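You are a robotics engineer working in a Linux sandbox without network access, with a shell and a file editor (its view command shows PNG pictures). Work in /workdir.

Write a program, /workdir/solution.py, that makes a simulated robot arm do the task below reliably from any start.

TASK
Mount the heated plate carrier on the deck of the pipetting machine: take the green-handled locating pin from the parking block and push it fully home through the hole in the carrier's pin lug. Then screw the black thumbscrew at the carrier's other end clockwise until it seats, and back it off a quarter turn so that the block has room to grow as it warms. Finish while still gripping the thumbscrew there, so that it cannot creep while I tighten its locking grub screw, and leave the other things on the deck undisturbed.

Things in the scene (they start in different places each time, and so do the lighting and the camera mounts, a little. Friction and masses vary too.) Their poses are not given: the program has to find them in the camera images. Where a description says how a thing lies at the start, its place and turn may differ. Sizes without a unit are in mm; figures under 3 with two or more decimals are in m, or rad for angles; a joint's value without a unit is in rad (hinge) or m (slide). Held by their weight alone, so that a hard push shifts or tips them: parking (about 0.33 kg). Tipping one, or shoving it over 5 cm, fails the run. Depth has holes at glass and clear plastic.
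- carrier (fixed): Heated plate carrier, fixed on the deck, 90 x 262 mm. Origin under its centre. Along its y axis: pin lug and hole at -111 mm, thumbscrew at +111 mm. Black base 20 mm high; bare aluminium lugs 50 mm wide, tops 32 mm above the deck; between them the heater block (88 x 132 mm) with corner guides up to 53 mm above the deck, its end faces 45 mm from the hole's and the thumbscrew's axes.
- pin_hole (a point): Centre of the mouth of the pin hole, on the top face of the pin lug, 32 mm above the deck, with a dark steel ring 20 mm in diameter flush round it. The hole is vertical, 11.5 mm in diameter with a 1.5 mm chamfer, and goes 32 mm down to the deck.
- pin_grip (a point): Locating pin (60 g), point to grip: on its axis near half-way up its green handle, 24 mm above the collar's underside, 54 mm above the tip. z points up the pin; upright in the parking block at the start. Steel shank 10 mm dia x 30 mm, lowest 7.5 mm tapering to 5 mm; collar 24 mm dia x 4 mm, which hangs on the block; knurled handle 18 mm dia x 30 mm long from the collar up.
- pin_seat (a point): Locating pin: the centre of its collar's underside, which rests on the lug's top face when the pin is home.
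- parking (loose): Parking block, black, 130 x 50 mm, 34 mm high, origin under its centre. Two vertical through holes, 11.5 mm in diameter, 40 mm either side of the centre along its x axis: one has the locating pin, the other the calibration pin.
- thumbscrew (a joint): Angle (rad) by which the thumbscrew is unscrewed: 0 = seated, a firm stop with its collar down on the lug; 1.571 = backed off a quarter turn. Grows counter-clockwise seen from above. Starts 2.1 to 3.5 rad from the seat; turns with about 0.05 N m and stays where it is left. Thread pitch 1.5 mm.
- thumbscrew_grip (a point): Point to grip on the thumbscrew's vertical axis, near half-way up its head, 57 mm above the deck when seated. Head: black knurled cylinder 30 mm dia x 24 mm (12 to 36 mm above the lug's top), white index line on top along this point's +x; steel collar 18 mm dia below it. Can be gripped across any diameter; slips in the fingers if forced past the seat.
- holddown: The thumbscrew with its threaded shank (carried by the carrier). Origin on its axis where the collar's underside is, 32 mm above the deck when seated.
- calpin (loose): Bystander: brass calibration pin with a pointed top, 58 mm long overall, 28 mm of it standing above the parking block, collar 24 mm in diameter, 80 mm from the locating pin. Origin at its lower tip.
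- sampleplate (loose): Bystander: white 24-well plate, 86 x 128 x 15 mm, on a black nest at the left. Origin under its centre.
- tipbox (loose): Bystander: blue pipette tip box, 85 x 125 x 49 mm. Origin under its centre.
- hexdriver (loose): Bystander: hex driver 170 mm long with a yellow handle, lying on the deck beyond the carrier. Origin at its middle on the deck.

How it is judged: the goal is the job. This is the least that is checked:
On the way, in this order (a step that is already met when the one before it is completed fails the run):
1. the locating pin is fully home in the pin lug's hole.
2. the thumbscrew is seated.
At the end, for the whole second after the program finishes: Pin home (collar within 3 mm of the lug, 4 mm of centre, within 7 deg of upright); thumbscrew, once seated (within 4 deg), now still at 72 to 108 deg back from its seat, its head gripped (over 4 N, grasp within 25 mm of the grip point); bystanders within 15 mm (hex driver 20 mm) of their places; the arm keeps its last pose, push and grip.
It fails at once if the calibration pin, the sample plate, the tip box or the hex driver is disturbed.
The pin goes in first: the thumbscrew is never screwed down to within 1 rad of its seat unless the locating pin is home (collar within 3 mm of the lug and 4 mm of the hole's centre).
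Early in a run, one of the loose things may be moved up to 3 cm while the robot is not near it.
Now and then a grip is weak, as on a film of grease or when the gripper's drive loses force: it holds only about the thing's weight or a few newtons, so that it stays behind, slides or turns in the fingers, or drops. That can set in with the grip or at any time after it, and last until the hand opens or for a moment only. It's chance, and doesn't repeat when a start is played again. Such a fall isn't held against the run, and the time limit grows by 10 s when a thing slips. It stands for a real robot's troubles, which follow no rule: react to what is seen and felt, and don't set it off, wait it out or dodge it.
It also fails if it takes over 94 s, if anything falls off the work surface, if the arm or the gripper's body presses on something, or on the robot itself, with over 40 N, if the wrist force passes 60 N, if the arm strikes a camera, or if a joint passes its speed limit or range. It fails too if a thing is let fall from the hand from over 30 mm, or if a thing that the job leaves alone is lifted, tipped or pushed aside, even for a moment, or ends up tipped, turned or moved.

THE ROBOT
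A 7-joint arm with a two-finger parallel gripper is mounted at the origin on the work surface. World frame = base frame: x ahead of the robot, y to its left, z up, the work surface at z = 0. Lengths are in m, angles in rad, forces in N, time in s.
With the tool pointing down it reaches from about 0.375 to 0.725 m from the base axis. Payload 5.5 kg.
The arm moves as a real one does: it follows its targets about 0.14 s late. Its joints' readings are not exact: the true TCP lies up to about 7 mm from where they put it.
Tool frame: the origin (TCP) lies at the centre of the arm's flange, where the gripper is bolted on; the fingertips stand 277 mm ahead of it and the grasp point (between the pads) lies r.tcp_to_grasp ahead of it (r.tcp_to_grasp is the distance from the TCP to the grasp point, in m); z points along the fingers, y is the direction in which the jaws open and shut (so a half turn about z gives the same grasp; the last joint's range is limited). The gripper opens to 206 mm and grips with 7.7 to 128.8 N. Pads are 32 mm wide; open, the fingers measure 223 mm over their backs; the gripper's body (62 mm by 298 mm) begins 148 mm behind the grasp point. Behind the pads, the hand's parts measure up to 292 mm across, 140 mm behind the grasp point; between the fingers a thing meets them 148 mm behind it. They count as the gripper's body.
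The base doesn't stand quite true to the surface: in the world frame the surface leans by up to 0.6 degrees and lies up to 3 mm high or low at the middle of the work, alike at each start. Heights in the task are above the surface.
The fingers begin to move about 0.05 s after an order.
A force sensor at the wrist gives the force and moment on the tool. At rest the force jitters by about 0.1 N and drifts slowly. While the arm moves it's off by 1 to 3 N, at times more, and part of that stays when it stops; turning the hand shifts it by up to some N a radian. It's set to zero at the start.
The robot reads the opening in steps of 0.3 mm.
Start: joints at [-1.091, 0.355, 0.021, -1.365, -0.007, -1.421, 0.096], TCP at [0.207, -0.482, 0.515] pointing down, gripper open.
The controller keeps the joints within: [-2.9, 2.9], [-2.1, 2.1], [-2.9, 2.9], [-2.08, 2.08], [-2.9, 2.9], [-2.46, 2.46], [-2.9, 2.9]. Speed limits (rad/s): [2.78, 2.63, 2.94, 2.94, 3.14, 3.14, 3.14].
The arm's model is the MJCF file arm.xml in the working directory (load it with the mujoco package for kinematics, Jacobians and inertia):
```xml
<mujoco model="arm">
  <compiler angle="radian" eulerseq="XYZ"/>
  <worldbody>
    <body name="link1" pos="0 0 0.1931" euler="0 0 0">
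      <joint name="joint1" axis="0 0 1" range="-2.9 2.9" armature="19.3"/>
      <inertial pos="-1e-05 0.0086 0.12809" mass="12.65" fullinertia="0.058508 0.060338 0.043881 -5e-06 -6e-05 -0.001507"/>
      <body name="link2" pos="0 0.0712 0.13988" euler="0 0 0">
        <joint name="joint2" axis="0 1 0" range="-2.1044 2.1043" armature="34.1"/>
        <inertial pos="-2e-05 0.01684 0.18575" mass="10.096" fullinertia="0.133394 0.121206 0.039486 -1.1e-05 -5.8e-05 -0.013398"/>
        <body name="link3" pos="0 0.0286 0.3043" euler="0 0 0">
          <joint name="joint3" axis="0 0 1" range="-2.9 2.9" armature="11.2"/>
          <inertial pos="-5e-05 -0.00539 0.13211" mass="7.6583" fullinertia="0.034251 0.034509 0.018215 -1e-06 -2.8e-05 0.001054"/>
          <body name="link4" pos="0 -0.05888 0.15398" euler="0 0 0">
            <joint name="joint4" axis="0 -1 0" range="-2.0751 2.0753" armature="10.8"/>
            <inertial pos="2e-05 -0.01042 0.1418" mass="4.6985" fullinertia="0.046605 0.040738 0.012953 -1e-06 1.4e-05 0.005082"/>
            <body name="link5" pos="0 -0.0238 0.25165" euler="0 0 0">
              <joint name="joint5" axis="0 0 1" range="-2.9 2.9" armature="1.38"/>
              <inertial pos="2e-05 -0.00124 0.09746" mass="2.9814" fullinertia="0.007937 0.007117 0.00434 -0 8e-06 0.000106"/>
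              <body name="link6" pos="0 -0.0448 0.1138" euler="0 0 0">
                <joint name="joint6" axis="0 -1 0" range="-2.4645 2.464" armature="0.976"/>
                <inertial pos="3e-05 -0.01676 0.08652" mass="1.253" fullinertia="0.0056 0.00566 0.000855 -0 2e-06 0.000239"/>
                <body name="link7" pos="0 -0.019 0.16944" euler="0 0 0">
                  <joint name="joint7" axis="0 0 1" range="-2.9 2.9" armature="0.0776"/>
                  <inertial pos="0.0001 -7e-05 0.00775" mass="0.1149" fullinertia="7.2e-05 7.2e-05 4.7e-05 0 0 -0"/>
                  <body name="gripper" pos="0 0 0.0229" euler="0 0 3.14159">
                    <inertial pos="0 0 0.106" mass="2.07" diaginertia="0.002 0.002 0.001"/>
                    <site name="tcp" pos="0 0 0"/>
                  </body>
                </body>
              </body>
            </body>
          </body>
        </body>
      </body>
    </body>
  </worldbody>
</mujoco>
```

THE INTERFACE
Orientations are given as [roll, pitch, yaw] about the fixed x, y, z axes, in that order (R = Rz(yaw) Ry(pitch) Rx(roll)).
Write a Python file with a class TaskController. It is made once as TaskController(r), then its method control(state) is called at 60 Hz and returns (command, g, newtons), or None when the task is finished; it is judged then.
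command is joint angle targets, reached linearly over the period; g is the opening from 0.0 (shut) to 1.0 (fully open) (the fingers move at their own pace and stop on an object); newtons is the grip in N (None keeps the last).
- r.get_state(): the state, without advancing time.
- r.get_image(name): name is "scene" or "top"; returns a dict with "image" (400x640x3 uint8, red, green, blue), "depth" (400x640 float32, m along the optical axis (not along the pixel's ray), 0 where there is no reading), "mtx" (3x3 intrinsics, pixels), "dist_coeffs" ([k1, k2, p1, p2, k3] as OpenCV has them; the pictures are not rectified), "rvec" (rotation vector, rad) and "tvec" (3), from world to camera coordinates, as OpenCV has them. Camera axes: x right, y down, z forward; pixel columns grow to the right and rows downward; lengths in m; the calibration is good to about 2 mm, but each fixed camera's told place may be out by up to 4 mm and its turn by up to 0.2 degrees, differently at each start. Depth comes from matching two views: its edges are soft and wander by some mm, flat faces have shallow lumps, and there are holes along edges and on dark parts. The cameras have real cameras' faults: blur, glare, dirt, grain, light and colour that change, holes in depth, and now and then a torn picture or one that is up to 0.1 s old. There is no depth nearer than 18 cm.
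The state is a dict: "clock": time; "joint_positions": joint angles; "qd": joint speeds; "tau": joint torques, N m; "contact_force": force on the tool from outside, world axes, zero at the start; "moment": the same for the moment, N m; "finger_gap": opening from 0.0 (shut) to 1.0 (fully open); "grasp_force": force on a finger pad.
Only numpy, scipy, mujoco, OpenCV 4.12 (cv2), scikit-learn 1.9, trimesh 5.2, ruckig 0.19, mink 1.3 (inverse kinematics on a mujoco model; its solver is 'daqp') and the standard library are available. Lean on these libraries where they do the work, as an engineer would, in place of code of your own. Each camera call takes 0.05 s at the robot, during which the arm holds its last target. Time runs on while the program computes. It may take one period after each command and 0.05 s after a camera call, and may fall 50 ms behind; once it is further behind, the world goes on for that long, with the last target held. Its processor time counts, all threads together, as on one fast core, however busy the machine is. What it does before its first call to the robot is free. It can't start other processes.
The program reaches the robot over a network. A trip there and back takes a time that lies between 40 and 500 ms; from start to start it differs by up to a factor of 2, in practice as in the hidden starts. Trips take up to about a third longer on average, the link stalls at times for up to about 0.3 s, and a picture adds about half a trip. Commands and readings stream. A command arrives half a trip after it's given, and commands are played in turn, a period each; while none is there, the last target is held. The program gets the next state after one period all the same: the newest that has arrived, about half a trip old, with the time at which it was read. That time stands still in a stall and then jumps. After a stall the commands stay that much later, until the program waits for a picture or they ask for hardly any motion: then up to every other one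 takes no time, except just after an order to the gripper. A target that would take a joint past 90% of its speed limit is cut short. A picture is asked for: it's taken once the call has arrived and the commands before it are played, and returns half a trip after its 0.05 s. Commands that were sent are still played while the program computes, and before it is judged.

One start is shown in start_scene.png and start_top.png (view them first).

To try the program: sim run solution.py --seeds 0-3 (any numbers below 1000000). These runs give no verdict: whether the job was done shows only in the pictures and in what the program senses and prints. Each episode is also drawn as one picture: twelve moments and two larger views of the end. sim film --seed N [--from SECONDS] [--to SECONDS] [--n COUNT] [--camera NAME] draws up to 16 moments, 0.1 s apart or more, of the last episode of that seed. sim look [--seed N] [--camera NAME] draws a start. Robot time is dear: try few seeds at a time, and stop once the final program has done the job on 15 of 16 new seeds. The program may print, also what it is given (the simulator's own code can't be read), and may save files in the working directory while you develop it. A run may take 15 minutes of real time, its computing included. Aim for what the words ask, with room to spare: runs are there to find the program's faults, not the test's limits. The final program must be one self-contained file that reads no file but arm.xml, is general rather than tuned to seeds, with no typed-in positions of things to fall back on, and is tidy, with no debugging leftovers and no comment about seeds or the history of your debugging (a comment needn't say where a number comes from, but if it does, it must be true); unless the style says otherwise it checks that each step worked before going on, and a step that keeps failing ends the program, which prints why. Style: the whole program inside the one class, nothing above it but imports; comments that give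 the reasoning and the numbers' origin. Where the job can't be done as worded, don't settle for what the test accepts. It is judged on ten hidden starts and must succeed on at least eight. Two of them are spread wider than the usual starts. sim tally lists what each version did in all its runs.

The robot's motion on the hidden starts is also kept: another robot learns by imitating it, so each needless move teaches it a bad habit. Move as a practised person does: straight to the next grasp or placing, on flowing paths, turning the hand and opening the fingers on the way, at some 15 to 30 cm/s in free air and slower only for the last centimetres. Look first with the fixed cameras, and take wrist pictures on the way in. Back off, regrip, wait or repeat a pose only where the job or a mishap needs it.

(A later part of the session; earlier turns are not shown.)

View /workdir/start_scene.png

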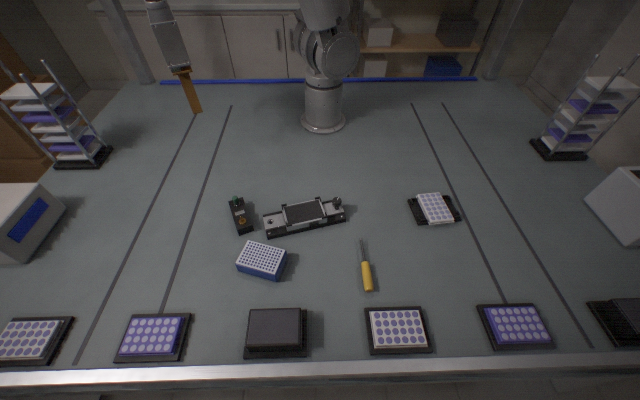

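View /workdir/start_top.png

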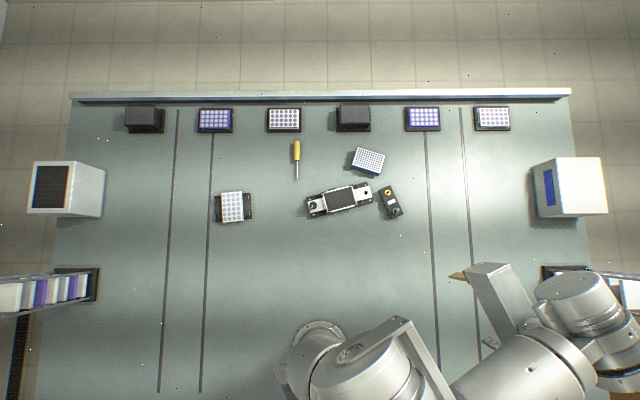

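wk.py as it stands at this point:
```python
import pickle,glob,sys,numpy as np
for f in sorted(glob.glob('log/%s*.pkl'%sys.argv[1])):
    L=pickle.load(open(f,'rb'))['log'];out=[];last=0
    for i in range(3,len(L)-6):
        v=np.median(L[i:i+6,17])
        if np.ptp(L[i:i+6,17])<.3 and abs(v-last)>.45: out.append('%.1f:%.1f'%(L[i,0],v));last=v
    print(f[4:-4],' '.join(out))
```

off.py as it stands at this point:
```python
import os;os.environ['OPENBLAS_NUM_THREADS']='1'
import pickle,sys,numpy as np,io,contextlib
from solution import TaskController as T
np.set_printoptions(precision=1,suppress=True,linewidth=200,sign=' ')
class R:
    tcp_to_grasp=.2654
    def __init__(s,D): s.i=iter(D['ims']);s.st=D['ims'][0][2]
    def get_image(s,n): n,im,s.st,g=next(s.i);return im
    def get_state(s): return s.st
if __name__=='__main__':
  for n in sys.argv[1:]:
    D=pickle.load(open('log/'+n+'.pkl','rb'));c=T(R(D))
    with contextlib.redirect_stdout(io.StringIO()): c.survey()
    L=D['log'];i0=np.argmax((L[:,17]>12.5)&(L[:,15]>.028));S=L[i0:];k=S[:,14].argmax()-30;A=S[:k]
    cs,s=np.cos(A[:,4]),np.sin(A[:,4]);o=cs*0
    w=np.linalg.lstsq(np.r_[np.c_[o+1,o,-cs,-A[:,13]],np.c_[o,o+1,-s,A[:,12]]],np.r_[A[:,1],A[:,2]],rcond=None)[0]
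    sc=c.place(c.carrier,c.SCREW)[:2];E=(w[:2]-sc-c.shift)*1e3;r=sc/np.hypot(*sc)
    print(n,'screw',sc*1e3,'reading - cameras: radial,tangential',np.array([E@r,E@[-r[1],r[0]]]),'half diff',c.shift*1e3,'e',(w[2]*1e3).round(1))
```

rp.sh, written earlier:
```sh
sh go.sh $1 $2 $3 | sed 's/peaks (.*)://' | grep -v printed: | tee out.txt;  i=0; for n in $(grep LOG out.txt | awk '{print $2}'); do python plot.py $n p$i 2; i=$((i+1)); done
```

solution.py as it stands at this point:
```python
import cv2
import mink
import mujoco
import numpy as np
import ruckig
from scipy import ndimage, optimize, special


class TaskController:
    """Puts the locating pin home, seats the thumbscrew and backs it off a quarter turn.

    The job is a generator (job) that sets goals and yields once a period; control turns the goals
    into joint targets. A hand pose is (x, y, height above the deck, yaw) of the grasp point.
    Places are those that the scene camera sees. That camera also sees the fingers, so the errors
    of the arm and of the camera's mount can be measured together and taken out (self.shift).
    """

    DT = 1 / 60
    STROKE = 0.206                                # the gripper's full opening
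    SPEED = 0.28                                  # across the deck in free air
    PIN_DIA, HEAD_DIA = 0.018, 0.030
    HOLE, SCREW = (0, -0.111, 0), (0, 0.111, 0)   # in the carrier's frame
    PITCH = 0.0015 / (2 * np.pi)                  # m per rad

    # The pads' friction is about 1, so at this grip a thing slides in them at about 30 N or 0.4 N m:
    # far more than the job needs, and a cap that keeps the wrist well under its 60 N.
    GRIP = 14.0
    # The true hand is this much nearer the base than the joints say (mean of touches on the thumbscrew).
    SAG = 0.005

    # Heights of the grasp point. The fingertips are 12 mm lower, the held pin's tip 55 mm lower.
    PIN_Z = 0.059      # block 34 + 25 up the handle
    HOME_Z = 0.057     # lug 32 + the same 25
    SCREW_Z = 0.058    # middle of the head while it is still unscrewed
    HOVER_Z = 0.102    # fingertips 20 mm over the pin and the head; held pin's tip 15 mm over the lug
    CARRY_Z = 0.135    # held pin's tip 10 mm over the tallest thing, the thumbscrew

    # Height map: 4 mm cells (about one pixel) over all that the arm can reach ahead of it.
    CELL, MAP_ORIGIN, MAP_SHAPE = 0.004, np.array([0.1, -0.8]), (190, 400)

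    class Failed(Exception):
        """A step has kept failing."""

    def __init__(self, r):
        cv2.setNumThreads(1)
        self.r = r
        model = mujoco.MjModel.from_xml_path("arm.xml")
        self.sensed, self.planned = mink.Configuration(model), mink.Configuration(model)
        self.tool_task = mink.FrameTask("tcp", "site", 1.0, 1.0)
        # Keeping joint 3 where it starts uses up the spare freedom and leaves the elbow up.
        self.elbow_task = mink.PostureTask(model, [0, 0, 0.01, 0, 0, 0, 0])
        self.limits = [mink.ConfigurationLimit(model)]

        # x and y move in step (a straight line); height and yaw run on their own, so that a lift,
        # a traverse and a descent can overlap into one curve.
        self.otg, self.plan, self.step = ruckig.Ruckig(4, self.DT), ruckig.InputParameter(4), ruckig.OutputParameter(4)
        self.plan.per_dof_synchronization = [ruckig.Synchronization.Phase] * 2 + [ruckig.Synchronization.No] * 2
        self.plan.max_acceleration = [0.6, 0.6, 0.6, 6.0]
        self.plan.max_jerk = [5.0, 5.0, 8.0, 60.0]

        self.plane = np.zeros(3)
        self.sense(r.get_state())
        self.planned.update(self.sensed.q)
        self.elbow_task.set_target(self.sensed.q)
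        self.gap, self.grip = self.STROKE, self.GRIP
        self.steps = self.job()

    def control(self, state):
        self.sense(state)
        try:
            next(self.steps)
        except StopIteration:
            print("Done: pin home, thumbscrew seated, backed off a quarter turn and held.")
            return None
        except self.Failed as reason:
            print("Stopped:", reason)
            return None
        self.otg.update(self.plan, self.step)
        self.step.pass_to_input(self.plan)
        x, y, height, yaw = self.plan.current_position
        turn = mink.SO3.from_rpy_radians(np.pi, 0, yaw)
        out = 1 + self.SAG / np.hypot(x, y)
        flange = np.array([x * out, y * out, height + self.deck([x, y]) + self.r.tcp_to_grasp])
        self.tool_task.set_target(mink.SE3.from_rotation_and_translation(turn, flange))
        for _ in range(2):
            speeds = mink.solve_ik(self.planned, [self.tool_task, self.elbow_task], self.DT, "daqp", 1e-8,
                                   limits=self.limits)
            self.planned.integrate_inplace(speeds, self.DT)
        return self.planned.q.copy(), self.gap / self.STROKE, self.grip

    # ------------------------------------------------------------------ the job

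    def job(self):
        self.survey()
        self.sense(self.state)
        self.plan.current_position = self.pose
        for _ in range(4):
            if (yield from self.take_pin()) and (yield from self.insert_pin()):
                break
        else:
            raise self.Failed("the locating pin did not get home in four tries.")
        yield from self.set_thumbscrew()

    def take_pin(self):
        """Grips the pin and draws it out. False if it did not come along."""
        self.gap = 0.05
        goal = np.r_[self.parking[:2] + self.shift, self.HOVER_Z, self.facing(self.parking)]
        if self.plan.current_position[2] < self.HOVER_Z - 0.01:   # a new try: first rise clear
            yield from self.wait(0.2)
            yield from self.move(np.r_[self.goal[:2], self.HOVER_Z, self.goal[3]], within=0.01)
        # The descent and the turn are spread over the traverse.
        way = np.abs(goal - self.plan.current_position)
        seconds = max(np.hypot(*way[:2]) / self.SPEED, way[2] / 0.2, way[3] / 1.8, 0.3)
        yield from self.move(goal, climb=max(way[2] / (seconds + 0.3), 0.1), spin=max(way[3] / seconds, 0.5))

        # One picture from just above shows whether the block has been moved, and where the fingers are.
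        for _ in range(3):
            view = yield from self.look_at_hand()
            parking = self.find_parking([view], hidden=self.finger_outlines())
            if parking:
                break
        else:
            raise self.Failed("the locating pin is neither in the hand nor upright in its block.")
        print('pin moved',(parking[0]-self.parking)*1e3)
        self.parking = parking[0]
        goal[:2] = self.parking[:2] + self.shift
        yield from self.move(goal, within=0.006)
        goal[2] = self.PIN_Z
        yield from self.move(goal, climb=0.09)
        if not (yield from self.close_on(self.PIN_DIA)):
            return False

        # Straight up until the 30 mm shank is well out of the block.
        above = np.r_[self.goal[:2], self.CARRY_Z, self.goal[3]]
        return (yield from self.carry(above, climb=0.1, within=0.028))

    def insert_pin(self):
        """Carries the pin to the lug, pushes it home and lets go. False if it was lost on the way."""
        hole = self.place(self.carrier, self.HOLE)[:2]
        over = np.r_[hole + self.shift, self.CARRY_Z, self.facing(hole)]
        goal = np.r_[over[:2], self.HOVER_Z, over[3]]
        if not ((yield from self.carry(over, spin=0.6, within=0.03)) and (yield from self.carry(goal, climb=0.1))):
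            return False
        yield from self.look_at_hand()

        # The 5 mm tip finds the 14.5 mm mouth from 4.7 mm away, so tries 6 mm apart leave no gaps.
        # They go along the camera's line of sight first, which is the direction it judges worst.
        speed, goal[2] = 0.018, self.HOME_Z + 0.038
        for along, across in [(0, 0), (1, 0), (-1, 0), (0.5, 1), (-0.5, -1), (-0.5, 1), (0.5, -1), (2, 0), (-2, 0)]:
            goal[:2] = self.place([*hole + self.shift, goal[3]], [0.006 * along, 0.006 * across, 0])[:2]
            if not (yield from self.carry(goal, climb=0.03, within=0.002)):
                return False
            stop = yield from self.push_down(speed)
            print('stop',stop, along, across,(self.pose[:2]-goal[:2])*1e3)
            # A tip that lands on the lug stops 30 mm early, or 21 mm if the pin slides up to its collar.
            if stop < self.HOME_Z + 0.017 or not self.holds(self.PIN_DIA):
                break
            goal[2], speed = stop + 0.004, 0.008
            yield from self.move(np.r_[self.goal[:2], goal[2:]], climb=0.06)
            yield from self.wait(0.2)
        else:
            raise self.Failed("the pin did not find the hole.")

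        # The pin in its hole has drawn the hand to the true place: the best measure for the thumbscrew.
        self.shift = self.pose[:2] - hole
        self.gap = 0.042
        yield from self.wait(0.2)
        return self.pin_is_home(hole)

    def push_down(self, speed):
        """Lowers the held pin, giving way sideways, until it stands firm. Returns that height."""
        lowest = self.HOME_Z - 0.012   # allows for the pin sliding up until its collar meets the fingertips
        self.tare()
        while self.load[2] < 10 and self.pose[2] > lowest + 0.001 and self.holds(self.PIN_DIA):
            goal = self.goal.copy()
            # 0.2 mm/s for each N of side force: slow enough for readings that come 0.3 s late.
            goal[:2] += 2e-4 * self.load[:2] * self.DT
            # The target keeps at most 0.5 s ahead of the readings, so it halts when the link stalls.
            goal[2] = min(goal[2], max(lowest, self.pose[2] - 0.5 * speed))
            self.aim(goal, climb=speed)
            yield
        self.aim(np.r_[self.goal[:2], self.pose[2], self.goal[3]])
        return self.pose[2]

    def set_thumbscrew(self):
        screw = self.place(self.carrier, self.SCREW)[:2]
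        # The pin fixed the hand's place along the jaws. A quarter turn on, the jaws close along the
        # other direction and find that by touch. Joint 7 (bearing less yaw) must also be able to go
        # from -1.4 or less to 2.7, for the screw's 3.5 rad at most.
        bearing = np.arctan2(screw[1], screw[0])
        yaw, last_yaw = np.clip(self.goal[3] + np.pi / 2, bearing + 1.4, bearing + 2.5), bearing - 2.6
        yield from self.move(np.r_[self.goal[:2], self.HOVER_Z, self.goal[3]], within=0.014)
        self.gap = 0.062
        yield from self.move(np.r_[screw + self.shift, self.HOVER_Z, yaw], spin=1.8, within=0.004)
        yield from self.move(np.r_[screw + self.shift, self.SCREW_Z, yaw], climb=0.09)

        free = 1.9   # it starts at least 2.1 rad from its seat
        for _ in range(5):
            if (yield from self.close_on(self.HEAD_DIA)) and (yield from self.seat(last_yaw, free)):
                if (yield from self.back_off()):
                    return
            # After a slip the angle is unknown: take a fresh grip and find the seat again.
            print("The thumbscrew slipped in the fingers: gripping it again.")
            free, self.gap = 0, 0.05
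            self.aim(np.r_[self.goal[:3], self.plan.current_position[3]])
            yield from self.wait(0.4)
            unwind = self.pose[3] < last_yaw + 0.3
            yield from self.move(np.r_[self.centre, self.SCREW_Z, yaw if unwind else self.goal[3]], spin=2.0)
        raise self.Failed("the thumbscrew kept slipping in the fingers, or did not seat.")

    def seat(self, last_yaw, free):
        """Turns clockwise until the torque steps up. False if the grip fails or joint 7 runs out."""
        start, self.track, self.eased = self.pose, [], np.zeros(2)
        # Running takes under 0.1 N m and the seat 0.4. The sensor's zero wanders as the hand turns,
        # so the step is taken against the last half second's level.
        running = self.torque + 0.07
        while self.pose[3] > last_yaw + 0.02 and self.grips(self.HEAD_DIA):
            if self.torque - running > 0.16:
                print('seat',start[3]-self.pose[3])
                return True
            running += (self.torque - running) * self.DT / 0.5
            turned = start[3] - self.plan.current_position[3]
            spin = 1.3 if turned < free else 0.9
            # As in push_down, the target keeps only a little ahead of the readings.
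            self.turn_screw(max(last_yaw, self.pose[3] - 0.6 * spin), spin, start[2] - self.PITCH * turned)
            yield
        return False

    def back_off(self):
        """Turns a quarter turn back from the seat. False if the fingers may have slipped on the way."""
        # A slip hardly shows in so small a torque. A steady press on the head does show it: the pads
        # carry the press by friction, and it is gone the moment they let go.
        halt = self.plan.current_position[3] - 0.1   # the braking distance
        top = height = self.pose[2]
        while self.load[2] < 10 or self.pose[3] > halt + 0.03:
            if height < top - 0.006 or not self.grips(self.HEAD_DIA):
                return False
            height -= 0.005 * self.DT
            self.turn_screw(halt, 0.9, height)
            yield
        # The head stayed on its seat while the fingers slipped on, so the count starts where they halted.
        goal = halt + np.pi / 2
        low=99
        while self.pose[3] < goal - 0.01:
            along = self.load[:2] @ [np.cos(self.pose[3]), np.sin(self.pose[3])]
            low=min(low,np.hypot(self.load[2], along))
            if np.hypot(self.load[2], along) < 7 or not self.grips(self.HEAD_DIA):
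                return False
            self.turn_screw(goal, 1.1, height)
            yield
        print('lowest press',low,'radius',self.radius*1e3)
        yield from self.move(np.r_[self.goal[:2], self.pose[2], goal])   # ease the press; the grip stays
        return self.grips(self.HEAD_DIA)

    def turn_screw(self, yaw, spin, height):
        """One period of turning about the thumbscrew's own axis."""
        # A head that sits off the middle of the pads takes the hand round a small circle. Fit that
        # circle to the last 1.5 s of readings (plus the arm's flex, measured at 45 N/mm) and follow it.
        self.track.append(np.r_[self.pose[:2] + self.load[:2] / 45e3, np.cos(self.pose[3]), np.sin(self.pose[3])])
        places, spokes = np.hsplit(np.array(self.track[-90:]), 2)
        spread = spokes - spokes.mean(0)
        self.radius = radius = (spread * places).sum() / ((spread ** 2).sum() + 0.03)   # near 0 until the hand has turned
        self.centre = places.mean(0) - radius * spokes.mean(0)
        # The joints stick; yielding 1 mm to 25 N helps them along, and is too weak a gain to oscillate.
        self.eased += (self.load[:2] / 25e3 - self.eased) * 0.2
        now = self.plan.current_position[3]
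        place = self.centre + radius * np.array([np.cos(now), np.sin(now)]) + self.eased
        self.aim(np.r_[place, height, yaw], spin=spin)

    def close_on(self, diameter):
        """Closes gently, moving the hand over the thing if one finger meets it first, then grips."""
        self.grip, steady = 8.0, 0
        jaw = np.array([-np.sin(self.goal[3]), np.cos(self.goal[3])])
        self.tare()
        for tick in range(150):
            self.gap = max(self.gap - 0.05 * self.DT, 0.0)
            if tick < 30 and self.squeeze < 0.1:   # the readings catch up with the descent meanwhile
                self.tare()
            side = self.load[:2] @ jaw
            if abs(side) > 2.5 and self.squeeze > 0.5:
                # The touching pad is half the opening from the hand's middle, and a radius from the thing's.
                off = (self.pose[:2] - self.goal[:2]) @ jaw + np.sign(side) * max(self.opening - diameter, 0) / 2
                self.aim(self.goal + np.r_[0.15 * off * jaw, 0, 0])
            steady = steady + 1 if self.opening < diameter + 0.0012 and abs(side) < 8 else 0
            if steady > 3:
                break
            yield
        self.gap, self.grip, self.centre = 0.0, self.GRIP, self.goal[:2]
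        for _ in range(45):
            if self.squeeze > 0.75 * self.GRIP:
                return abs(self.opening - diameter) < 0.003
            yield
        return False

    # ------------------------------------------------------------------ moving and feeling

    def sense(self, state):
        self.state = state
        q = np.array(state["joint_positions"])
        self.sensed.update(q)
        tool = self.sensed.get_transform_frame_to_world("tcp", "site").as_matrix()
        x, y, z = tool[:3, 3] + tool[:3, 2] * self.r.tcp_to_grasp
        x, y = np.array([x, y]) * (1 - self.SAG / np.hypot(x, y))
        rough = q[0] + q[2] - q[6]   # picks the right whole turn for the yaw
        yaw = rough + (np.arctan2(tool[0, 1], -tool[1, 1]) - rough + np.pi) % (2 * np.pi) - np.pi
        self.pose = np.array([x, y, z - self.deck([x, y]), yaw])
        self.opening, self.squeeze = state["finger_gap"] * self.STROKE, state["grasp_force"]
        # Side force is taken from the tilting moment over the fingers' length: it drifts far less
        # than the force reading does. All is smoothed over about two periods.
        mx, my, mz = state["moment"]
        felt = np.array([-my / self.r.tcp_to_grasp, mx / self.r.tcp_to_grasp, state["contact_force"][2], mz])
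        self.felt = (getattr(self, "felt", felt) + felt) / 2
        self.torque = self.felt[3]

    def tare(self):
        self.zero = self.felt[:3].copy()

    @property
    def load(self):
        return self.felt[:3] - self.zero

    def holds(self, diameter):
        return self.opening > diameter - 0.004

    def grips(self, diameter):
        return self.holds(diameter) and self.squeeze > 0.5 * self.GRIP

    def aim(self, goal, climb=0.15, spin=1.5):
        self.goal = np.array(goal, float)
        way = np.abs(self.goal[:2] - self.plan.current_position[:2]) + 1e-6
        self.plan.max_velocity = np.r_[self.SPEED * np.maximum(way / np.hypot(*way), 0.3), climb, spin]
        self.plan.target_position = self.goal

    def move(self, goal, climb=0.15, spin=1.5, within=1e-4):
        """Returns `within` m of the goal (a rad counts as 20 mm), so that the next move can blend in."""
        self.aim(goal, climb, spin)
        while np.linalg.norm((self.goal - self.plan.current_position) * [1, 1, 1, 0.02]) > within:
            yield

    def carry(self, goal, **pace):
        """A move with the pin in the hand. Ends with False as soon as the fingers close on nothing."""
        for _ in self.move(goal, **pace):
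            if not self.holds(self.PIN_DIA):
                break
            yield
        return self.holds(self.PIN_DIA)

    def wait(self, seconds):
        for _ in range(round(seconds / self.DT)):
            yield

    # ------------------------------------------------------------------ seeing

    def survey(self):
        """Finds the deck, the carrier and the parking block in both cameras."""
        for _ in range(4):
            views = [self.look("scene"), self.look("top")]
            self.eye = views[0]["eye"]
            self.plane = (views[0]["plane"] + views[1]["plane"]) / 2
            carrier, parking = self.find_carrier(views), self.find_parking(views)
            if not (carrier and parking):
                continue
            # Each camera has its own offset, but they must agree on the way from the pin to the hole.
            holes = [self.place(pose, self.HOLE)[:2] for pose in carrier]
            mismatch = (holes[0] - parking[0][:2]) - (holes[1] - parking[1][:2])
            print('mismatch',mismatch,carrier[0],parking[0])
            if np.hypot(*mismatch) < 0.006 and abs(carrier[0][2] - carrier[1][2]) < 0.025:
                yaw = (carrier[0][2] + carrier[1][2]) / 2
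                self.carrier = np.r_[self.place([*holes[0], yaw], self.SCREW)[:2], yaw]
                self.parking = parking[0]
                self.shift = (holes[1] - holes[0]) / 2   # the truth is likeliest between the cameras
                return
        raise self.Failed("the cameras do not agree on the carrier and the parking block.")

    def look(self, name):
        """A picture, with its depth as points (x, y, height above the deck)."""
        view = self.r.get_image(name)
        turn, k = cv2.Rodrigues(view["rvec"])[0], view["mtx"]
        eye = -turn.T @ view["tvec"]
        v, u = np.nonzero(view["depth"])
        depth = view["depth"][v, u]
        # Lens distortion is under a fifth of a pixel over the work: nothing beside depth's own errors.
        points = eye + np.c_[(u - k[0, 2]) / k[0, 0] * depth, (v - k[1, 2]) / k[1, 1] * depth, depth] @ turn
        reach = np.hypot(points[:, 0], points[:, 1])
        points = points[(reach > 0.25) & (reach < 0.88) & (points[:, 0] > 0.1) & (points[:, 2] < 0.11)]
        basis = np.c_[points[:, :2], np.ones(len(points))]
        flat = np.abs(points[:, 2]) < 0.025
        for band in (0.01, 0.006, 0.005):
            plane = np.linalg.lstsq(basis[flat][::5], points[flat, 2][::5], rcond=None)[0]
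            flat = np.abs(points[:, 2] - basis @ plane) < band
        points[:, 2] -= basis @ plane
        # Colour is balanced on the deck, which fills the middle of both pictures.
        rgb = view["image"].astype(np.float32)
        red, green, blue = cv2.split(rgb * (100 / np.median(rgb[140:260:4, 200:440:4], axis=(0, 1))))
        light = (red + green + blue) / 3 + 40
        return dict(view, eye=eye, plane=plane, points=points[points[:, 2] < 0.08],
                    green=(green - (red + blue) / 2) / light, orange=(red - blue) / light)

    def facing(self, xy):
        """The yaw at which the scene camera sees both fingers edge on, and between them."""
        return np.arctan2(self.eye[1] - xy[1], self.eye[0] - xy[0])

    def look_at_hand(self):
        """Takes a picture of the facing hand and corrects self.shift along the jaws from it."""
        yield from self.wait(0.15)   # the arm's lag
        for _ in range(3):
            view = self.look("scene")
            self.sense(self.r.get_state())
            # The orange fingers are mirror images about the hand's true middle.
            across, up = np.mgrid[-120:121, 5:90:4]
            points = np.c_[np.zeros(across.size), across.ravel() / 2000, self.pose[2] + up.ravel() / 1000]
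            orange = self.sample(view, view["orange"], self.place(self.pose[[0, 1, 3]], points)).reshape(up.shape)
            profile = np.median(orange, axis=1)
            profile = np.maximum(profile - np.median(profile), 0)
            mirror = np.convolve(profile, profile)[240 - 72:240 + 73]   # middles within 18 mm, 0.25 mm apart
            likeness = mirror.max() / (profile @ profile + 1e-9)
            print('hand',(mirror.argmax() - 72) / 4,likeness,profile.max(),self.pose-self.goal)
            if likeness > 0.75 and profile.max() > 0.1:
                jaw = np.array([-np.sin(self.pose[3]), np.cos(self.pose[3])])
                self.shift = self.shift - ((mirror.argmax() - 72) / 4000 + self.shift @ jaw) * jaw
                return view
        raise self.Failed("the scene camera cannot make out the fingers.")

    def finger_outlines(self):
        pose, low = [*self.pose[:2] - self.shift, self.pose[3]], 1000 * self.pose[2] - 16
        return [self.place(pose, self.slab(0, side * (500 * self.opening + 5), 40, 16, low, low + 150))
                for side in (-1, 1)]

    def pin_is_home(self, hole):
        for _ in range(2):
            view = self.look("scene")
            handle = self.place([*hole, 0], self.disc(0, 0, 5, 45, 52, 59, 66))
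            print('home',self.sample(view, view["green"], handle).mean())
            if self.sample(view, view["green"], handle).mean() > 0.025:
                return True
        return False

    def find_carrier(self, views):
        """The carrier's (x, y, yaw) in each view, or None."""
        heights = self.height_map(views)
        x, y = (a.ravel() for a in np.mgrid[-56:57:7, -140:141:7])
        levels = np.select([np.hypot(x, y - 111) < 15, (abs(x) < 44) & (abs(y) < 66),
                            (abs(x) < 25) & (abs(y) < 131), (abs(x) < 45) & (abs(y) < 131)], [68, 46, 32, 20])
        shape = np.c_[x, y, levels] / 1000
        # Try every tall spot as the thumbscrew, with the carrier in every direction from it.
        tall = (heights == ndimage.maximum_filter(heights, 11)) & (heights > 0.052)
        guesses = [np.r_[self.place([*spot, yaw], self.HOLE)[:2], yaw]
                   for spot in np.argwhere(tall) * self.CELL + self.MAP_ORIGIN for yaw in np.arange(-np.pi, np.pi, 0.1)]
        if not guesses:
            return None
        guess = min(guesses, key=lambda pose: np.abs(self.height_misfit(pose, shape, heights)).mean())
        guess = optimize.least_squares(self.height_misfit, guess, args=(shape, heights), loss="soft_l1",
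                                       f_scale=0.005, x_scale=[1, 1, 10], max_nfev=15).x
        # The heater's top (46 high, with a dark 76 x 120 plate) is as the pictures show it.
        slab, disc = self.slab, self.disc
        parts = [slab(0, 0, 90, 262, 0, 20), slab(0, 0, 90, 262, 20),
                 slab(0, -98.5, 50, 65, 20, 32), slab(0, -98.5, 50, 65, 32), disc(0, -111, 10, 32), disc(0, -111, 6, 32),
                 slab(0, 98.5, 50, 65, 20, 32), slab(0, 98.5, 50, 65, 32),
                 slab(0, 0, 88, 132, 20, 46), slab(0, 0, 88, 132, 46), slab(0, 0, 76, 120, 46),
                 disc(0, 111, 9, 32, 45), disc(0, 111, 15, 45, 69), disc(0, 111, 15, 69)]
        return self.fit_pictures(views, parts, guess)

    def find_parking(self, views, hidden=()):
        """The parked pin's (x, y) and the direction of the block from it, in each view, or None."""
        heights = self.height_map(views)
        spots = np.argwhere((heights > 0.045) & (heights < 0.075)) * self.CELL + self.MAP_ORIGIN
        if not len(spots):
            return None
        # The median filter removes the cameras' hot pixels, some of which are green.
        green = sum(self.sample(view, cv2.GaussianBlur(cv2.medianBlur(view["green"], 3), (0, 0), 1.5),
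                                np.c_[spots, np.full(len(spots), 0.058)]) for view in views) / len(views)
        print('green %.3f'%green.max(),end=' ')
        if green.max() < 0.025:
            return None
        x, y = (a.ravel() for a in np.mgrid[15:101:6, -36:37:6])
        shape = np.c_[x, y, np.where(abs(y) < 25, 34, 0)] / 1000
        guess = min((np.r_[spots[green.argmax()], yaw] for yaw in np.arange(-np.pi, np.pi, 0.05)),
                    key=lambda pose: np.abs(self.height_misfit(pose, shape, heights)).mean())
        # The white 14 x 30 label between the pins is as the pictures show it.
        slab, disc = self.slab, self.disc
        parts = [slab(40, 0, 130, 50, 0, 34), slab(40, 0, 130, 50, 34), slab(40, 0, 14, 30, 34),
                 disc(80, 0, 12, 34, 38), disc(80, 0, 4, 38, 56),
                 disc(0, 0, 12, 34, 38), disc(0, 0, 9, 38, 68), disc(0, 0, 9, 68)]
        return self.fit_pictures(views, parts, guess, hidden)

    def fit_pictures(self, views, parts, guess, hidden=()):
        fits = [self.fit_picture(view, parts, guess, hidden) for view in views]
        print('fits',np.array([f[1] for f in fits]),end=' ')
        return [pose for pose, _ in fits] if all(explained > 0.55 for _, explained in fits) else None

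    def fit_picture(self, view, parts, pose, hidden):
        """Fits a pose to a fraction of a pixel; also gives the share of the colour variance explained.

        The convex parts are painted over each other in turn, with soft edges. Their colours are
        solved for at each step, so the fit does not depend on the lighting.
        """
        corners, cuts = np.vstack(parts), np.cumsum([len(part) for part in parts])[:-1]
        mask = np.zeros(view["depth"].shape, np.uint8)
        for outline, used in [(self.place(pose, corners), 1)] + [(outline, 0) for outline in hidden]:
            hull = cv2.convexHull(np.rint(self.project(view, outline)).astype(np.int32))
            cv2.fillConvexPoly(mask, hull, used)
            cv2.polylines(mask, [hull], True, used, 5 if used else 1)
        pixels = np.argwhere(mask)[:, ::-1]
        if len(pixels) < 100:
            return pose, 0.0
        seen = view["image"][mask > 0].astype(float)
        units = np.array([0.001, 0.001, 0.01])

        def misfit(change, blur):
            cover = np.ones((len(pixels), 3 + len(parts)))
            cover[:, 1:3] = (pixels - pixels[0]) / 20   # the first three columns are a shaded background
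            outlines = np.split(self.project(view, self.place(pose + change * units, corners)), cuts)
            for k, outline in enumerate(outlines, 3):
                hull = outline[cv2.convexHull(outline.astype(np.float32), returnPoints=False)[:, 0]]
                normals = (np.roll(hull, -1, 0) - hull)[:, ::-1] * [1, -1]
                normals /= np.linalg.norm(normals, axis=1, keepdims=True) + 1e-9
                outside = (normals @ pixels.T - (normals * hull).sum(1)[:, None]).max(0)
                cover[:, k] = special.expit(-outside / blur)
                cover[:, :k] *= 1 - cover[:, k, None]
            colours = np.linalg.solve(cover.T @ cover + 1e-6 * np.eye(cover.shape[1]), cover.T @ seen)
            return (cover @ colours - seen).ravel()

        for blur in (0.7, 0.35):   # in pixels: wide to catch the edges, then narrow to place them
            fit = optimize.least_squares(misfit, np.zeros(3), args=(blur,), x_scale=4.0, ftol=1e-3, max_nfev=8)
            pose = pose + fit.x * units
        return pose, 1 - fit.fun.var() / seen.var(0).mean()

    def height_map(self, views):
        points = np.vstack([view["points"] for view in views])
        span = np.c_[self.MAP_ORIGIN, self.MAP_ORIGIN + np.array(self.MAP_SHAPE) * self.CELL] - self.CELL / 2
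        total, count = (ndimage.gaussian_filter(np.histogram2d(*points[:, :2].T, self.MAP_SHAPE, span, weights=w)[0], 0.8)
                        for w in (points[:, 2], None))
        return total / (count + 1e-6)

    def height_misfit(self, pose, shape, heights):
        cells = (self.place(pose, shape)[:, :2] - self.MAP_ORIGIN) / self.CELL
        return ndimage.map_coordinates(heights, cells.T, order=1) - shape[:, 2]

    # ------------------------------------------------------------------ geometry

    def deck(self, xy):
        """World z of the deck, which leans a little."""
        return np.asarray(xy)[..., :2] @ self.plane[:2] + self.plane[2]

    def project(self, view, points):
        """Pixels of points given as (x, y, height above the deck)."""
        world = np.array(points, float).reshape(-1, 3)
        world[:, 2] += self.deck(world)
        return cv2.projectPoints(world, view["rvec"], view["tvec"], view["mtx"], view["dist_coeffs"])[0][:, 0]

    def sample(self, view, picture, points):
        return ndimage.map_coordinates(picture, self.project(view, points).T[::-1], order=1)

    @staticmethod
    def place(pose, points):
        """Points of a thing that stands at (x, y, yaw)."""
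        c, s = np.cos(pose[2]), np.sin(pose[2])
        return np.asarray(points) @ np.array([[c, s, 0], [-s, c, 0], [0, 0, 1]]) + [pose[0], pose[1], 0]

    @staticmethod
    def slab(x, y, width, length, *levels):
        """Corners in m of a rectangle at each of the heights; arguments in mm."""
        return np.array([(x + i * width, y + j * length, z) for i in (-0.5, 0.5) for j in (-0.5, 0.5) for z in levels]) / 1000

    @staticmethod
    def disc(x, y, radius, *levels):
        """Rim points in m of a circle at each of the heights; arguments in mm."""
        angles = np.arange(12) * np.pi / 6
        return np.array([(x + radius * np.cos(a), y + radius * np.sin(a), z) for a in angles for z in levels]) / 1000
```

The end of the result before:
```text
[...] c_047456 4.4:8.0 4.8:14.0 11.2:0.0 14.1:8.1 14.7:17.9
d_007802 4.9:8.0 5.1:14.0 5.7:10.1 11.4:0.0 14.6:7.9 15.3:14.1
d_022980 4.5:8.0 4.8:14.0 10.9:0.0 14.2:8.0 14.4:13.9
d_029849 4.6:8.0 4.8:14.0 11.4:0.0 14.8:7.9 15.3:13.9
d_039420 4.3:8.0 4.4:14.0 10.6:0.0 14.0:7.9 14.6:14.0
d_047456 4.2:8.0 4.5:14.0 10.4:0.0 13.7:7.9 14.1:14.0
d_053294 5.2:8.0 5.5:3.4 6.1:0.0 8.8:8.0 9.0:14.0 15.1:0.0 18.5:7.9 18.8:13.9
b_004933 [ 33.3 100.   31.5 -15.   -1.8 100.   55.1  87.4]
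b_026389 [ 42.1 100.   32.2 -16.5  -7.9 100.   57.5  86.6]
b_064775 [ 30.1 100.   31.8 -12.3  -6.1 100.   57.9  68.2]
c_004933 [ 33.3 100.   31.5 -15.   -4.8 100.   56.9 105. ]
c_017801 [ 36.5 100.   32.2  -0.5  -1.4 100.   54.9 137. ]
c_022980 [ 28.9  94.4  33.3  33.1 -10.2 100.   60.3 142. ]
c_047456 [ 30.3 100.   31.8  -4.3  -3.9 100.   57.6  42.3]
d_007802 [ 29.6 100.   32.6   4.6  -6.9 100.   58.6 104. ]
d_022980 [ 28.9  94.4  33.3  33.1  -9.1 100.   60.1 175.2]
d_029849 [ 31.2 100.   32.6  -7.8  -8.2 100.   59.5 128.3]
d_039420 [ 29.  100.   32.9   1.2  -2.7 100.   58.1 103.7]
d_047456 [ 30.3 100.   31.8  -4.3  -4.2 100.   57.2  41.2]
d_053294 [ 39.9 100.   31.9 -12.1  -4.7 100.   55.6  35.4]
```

```bash
cd /workdir; python - <<'E'
s=open('solution.py').read()
def rep(a,b):
    global s
    assert s.count(a)==1,a
    s=s.replace(a,b)
a=s.index("    # Heights of the grasp");b=s.index("    # Height map: 4")
s=s[:a]+'''    # Heights of the grasp point. The fingertips are 12 mm lower, the held pin's tip 56 mm lower.
    PIN_Z = 0.060      # block 34 + 26 up the pin, which leaves it 10 mm to slide before its collar is met
    HOME_Z = 0.058     # lug 32 + the same 26
    SCREW_Z = 0.060    # near the head's middle, with the fingertips just above the heater's top
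    HOVER_Z = 0.102    # fingertips 20 mm over the pin and the head; held pin's tip 14 mm over the lug
    CARRY_Z = 0.135    # held pin's tip 10 mm over the tallest thing, the thumbscrew

'''+s[b:]
rep('''            if (yield from self.take_pin()) and (yield from self.insert_pin()):
                break
''','''            if (yield from self.take_pin()):
                yield from self.insert_pin()
                if (yield from self.release_pin()):
                    break
            print("The pin slipped from the fingers: fetching it again.")
''')
rep("climb=max(way[2] / (seconds + 0.3), 0.1)","climb=max(way[2] / (seconds + 0.4), 0.06)")
rep('''        goal[2] = self.PIN_Z
''','''        goal[2], self.gap = self.PIN_Z, 0.036
''')
a=s.index("    def insert_pin(self");b=s.index("    def set_thumbscrew")
s=s[:a]+'''    def insert_pin(self):
        """Carries the pin to the lug and pushes it home. Ends early if it is lost on the way."""
        over = np.r_[self.hole + self.shift, self.CARRY_Z, self.facing(self.hole)]
        goal = np.r_[over[:2], self.HOVER_Z, over[3]]
        if not ((yield from self.carry(over, spin=0.6, within=0.03)) and (yield from self.carry(goal, climb=0.1))):
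            return
        yield from self.look_at_hand()

        # The 5 mm tip finds the 14.5 mm mouth from 4.7 mm away, so tries 6 mm apart leave no gaps.
        # They go along the camera's line of sight first, which is the direction it judges worst.
        speed, goal[2] = 0.015, self.HOME_Z + 0.034
        for along, across in [(0, 0), (1, 0), (-1, 0), (0.5, 1), (-0.5, -1), (-0.5, 1), (0.5, -1), (2, 0), (-2, 0)]:
            goal[:2] = self.place([*self.hole + self.shift, goal[3]], [0.006 * along, 0.006 * across, 0])[:2]
            if not (yield from self.carry(goal, climb=0.03, within=0.003)):
                return
            stop = yield from self.push_down(speed)
            print('stop',stop, along, across,(self.pose[:2]-goal[:2])*1e3)
            # A tip that lands on the lug stops 30 mm early, or 20 mm if the pin slides up to its collar.
            if stop < self.HOME_Z + 0.016 or not self.holds(self.PIN_DIA):
                # The pin in its hole has drawn the hand to the true place: the best guide to the thumbscrew.
                self.shift = self.pose[:2] - self.hole
                return
            goal[2], speed = stop + 0.004, 0.008
            yield from self.move(np.r_[self.goal[:2], goal[2:]], climb=0.06)
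            yield from self.wait(0.2)
        raise self.Failed("the pin did not find the hole.")

    def push_down(self, speed):
        """Lowers the held pin, giving way sideways, until it stands firm. Returns that height."""
        # In a weak grip the pin gets home without any force and then slides up the pads. Going at most
        # 5 mm past home allows for the heights' errors and keeps the fingertips off its collar.
        lowest = self.HOME_Z - 0.005
        self.tare()
        while self.load[2] < 10 and self.pose[2] > lowest + 0.001 and self.holds(self.PIN_DIA):
            goal = self.goal.copy()
            # 0.2 mm/s for each N of side force: slow enough for readings that come 0.3 s late.
            goal[:2] += 2e-4 * self.load[:2] * self.DT
            if self.pose[2] < self.HOME_Z + 0.019:   # the shank is in
                speed = 0.025
            # The target keeps at most 0.5 s ahead of the readings, so it halts when the link stalls.
            goal[2] = min(goal[2], max(lowest, self.pose[2] - 0.5 * speed))
            self.aim(goal, climb=speed)
            yield
        self.aim(np.r_[self.goal[:2], self.pose[2], self.goal[3]])
        return self.pose[2]

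    def release_pin(self):
        """Opens the fingers and looks between them. True if the pin stands home in the lug."""
        self.gap = 0.042
        yield from self.wait(0.2)
        handle = self.place([*self.hole, 0], self.disc(0, 0, 4, 50, 56, 62))
        for _ in range(2):
            view = self.look("scene")
            near = view["points"][np.hypot(*(view["points"][:, :2] - self.hole).T) < 0.014, 2]
            # With depth's soft edges the handle reads 55 to 60 mm high and the empty lug 32.
            tall = len(near) and 0.047 < np.percentile(near, 80) < 0.067
            print('home',np.percentile(near, 80),self.sample(view, view["green"], handle).mean())
            if tall and self.sample(view, view["green"], handle).mean() > 0.01:
                return True
        return False

'''+s[b:]
a=s.index("    def pin_is_home(");b=s.index("    def find_carrier(")
s=s[:a]+s[b:]
rep('''        screw = self.place(self.carrier, self.SCREW)[:2]
        # The pin fixed the hand's place along the jaws. A quarter turn on, the jaws close along the
        # other direction and find that by touch. Joint 7 (bearing less yaw) must also be able to go
        # from -1.4 or less to 2.7, for the screw's 3.5 rad at most.
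        bearing = np.arctan2(screw[1], screw[0])
''','''        """Grips the thumbscrew, seats it and backs it off, all in one grip unless that slips."""
        # The pin fixed the hand's place along the jaws. A quarter turn on, the jaws close along the
        # other direction and find that by touch. Joint 7 is about the bearing less the yaw, and gets
        # 4 rad or more of its range for the screw's 3.5 at most.
        screw = self.screw
        bearing = np.arctan2(screw[1], screw[0])
''')
rep("self.gap = 0.062","self.gap = 0.056   # the fingers' backs stay within 40 mm of the axis; the heater is 45 mm away")
rep("while self.load[2] < 10 or self.pose[3] > halt","while self.load[2] < 12 or self.pose[3] > halt")
rep('''        for _ in range(4):
            views = [self.look("scene"), self.look("top")]
''','''        # Should the arm or glare hide them from the top camera, two scene pictures check each other.
        for second in ("top", "top", "scene", "scene"):
            views = [self.look("scene"), self.look(second)]
''')
rep('''                yaw = (carrier[0][2] + carrier[1][2]) / 2
                self.carrier = np.r_[self.place([*holes[0], yaw], self.SCREW)[:2], yaw]
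                self.parking = parking[0]
''','''                yaw = (carrier[0][2] + carrier[1][2]) / 2
                self.parking, self.hole = parking[0], holes[0]
                self.screw = self.place([*self.hole, yaw], [0, 2 * self.LUG_Y, 0])[:2]
''')
rep("holes = [self.place(pose, self.HOLE)[:2]","holes = [self.place(pose, [0, -self.LUG_Y, 0])[:2]")
rep("self.place([*spot, yaw], self.HOLE)[:2]","self.place([*spot, yaw], [0, -self.LUG_Y, 0])[:2]")
rep("    HOLE, SCREW = (0, -0.111, 0), (0, 0.111, 0)   # in the carrier's frame","    LUG_Y = 0.111                                 # from the carrier's centre to the hole and the screw")
open('solution.py','w').write(s)
E
cat > audit.txt <<'E'
    def job(self):
        yield from super().job()
        yield from self.wait(.5)
        v=self.look('scene');slab,disc=self.slab,self.disc
        p,_=self.fit_picture(v,[slab(40,0,130,50,0,34),slab(40,0,130,50,34),slab(40,0,14,30,34),disc(80,0,12,34,38),disc(80,0,4,38,56),disc(0,0,6,34)],self.parking,())
        print('AUDIT calpin moved mm',(self.place(p,[.08,0,0])-self.place(self.parking,[.08,0,0]))[:2]*1e3,'squeeze %.1f'%self.squeeze,end=' ')
        y=self.pose[3];yield from self.seat(y-2.1,0)
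        print('AUDIT back-off deg %.1f'%np.degrees(y-self.pose[3]))
E
sh rp.sh e 10-15 audit.txt; python wk.py e
```

```bash
cd /workdir; cat > ik.py <<'E'
from off import *
import mujoco
np.set_printoptions(precision=2)
class R2:
    tcp_to_grasp=.2654
    def get_state(s): return st
for x,y in[(.375,0),(.3,-.25),(.74,0),(.5,-.55),(.3,-.6),(.6,.42),(.33,.2)]:
    st=dict(joint_positions=np.array([-1.091,.355,.021,-1.365,-.007,-1.421,.096]),finger_gap=1,grasp_force=0,moment=np.zeros(3),contact_force=np.zeros(3))
    c=T(R2());b=np.arctan2(y,x);err=[]
    def job():
        c.plan.current_position=c.pose
        for g in([x,y,.135,.3],[x,y,.055,b+2.5],[x,y,.055,b-2.7]):
            yield from c.move(g);yield from c.wait(.05);err.append(abs(c.pose-g).max()*1e3)
    c.steps=job();Q=[]
    with contextlib.redirect_stdout(io.StringIO()):
        while (o:=c.control(st)) is not None: st=dict(st,joint_positions=o[0]);Q.append(o[0])
    print(x,y,np.array(err),abs(np.array(Q)).max(0),abs(np.diff(Q,axis=0)).max()*60)
E
python ik.py
```

```text
seed 10: ran (24.55 s, 0.21 s of it while the program computed)
   {'wrist_N': 34.18, 'joint_speed': 0.44}
    fits [0.7771 0.7653] green 0.088 fits [0.8721 0.8991] mismatch [-0.0004  0.0002] [ 0.5746  0.0241 -0.3155] [ 0.5183 -0.2894  0.636 ]
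    hand 2.0 0.9947783 0.3102502 [-0.0008  0.0001  0.0004 -0.0001]
    green 0.076 fits [0.857] pin moved [-0.2577 -0.0261  0.1948]
    hand 1.25 0.9850862 0.24787828 [-0.0012 -0.0011 -0.001  -0.0017]
    stop 0.05635160963774319 0 0 [-0.034   0.0829]
    home 0.05755955019612318 0.07582126
    seat 3.0226531214355306
    lowest press 13.721860340396347 radius -1.0336273175319406
    AUDIT calpin moved mm [-0.9134 -0.5143] squeeze 13.9 seat 1.5706364738104746
    AUDIT back-off deg 90.0
    Done: pin home, thumbscrew seated, backed off a quarter turn and held.
    LOG e_041520
seed 11: ran (25.46 s, 0.33 s of it while the program computed)
   {'wrist_N': 29.24, 'joint_speed': 0.48}
    fits [0.8468 0.7758] green 0.043 fits [0.8139 0.7492] mismatch [0.0001 0.0007] [ 0.6069  0.085  -0.4279] [ 0.5386 -0.3304 -0.6942]
    hand -0.25 0.96149135 0.33457866 [ 0.0001 -0.0001  0.0008  0.0003]
    green 0.042 fits [0.8288] pin moved [-0.2815 -0.1599  5.0923]
    hand -3.5 0.98437154 0.3358609 [-0.0014 -0.0015 -0.0011 -0.0017]
    stop 0.05680369928602999 0 0 [ 0.132  -0.0021]
    home 0.05823357806947275 0.06899109
    seat 3.3815288657833396
    lowest press 10.398225984311743 radius 1.635034271959103
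    AUDIT calpin moved mm [-0.0153 -0.5413] squeeze 13.9 seat 1.6519361761283995
    AUDIT back-off deg 94.6
    Done: pin home, thumbscrew seated, backed off a quarter turn and held.
    LOG e_012712
seed 12: ran (22.3 s, 0.25 s of it while the program computed)
   {'wrist_N': 33.12, 'joint_speed': 0.42}
    fits [0.7779 0.8349] green 0.089 fits [0.833  0.8224] mismatch [-0.0012 -0.002 ] [ 0.4837  0.0142 -0.2849] [ 0.3756 -0.2996 -0.426 ]
    hand 1.25 0.98806477 0.27337688 [-0.0002 -0.      0.0005 -0.0004]
    green 0.074 fits [0.8357] pin moved [ 0.0842 -0.1239  2.5463]
    hand -0.75 0.9987535 0.28633592 [-0.0021 -0.0012 -0.0012 -0.0022]
    stop 0.056780891207522846 0 0 [0.1   0.108]
    home 0.056524931429511885 0.09378196
    seat 2.4366292460268966
    lowest press 13.728782461512363 radius 0.040332921934509186
    AUDIT calpin moved mm [ 0.4804 -0.692 ] squeeze 14.0 seat 1.58461344698557
    AUDIT back-off deg 90.8
    Done: pin home, thumbscrew seated, backed off a quarter turn and held.
    LOG e_009793
seed 13: ran (24.17 s, 0.31 s of it while the program computed)
   {'wrist_N': 39.2, 'joint_speed': 0.46}
    fits [0.8143 0.7206] green 0.090 fits [0.9025 0.8545] mismatch [-0.0002 -0.0023] [ 0.4899  0.1057 -0.2154] [ 0.4221 -0.2139 -0.3395]
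    hand 0.5 0.99075896 0.37531438 [-0.0006  0.0002  0.0001 -0.0014]
    green 0.089 fits [0.8923] pin moved [ 0.2418 -0.2459  5.0211]
    hand -1.0 0.9961839 0.320442 [-0.0017 -0.0015 -0.0012 -0.0021]
    stop 0.053921959562850744 0 0 [0.1111 0.6716]
    home 0.05662785041163195 0.1005595
    seat 2.860329608581675
    lowest press 14.948863911858647 radius 1.096400061298407
    AUDIT calpin moved mm [-0.321   0.4337] squeeze 14.0 seat 1.5569113882081027
    AUDIT back-off deg 89.2
    Done: pin home, thumbscrew seated, backed off a quarter turn and held.
    LOG e_034212
seed 14: ran (23.32 s, 0.24 s of it while the program computed)
   {'wrist_N': 30.93, 'joint_speed': 0.43}
    fits [0.8309 0.8009] green 0.089 fits [0.7912 0.8304] mismatch [-0.0001  0.0005] [ 0.5009 -0.054   0.3221] [ 0.5641 -0.2598  0.0657]
    hand 1.75 0.99099565 0.5038661 [-0.0017  0.0005 -0.0002  0.0002]
    green 0.125 fits [0.8434] pin moved [-0.1142  0.1518 -0.2977]
    hand 1.25 0.9976256 0.507876 [-0.0005 -0.0009 -0.0002 -0.0012]
    stop 0.05661693492418949 0 0 [ 0.1448 -0.0276]
    home 0.05533736912739704 0.13916656
    seat 3.191738228645363
    lowest press 14.02297054490975 radius 0.30442643214434906
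    AUDIT calpin moved mm [-1.1514 -0.0049] squeeze 14.0 seat 1.5839314458281122
    AUDIT back-off deg 90.8
    Done: pin home, thumbscrew seated, backed off a quarter turn and held.
    LOG e_035819
seed 15: ran (22.82 s, 0.24 s of it while the program computed)
   {'wrist_N': 36.08, 'joint_speed': 0.46}
    fits [0.7223 0.8435] green 0.090 fits [0.8579 0.8331] mismatch [-0.0002 -0.003 ] [ 0.6597 -0.0217 -0.408 ] [ 0.4432 -0.3441 -0.237 ]
    hand 0.5 0.9968823 0.45193294 [-0.0002 -0.0001  0.0007 -0.0002]
    green 0.113 fits [0.8643] pin moved [-0.3191 -0.231   5.3455]
    hand -1.5 0.99886143 0.46449807 [-0.0019 -0.0006 -0.0009 -0.0015]
    stop 0.05691006104273747 0 0 [0.1672 0.0894]
    home 0.05620236279373462 0.08585671
    seat 2.4804937890346794
    lowest press 12.975235844486402 radius 3.4745458631076787
    AUDIT calpin moved mm [-0.6611 -0.2107] squeeze 14.1 seat 0.12123129194462656
    AUDIT back-off deg 6.9
    Done: pin home, thumbscrew seated, backed off a quarter turn and held.
    LOG e_057453
6 run
e_009793 3.7:8.0 3.8:14.0 9.2:0.0 12.4:7.9 12.9:13.9
e_012712 4.5:8.0 4.7:14.0 11.0:0.0 14.1:8.0 14.7:14.0
e_034212 4.2:8.0 4.3:14.0 9.9:0.0 13.2:8.0 13.8:14.0
e_035819 4.3:8.0 4.5:14.0 9.5:0.0 13.0:13.9
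e_041520 4.4:8.0 4.6:14.0 10.5:0.0 13.6:7.9 14.3:14.0
e_057453 4.2:8.0 4.4:14.0 10.7:0.0 13.8:7.9 14.6:13.9
```

```text
0.375 0 [ 0.    0.09  0.09] [ 1.09  0.36  0.09  2.08  0.04  1.42  2.79] 1.7400801733323412
0.3 -0.25 [ 0.    0.08  0.06] [ 1.09  0.36  0.02  2.06  0.01  1.42  2.83] 1.5000000000000613
0.74 0 [ 0.    0.05  0.08] [ 1.09  0.99  0.02  1.66  0.02  1.57  2.77] 1.500000000000088
0.5 -0.55 [ 0.    0.22  0.03] [ 1.09  1.    0.02  1.37  0.02  1.58  2.77] 1.5000000000000613
0.3 -0.6 [ 0.    0.23  0.03] [ 1.09  0.81  0.02  1.36  0.02  1.42  2.78] 1.5000000000000613
0.6 0.42 [ 0.    0.14  0.04] [ 1.09  0.97  0.02  1.97  0.02  1.54  2.77] 1.500000000000088
0.33 0.2 [ 0.    0.02  0.11] [ 1.09  0.36  0.51  2.08  0.05  1.42  2.83] 2.1159738487377577
```

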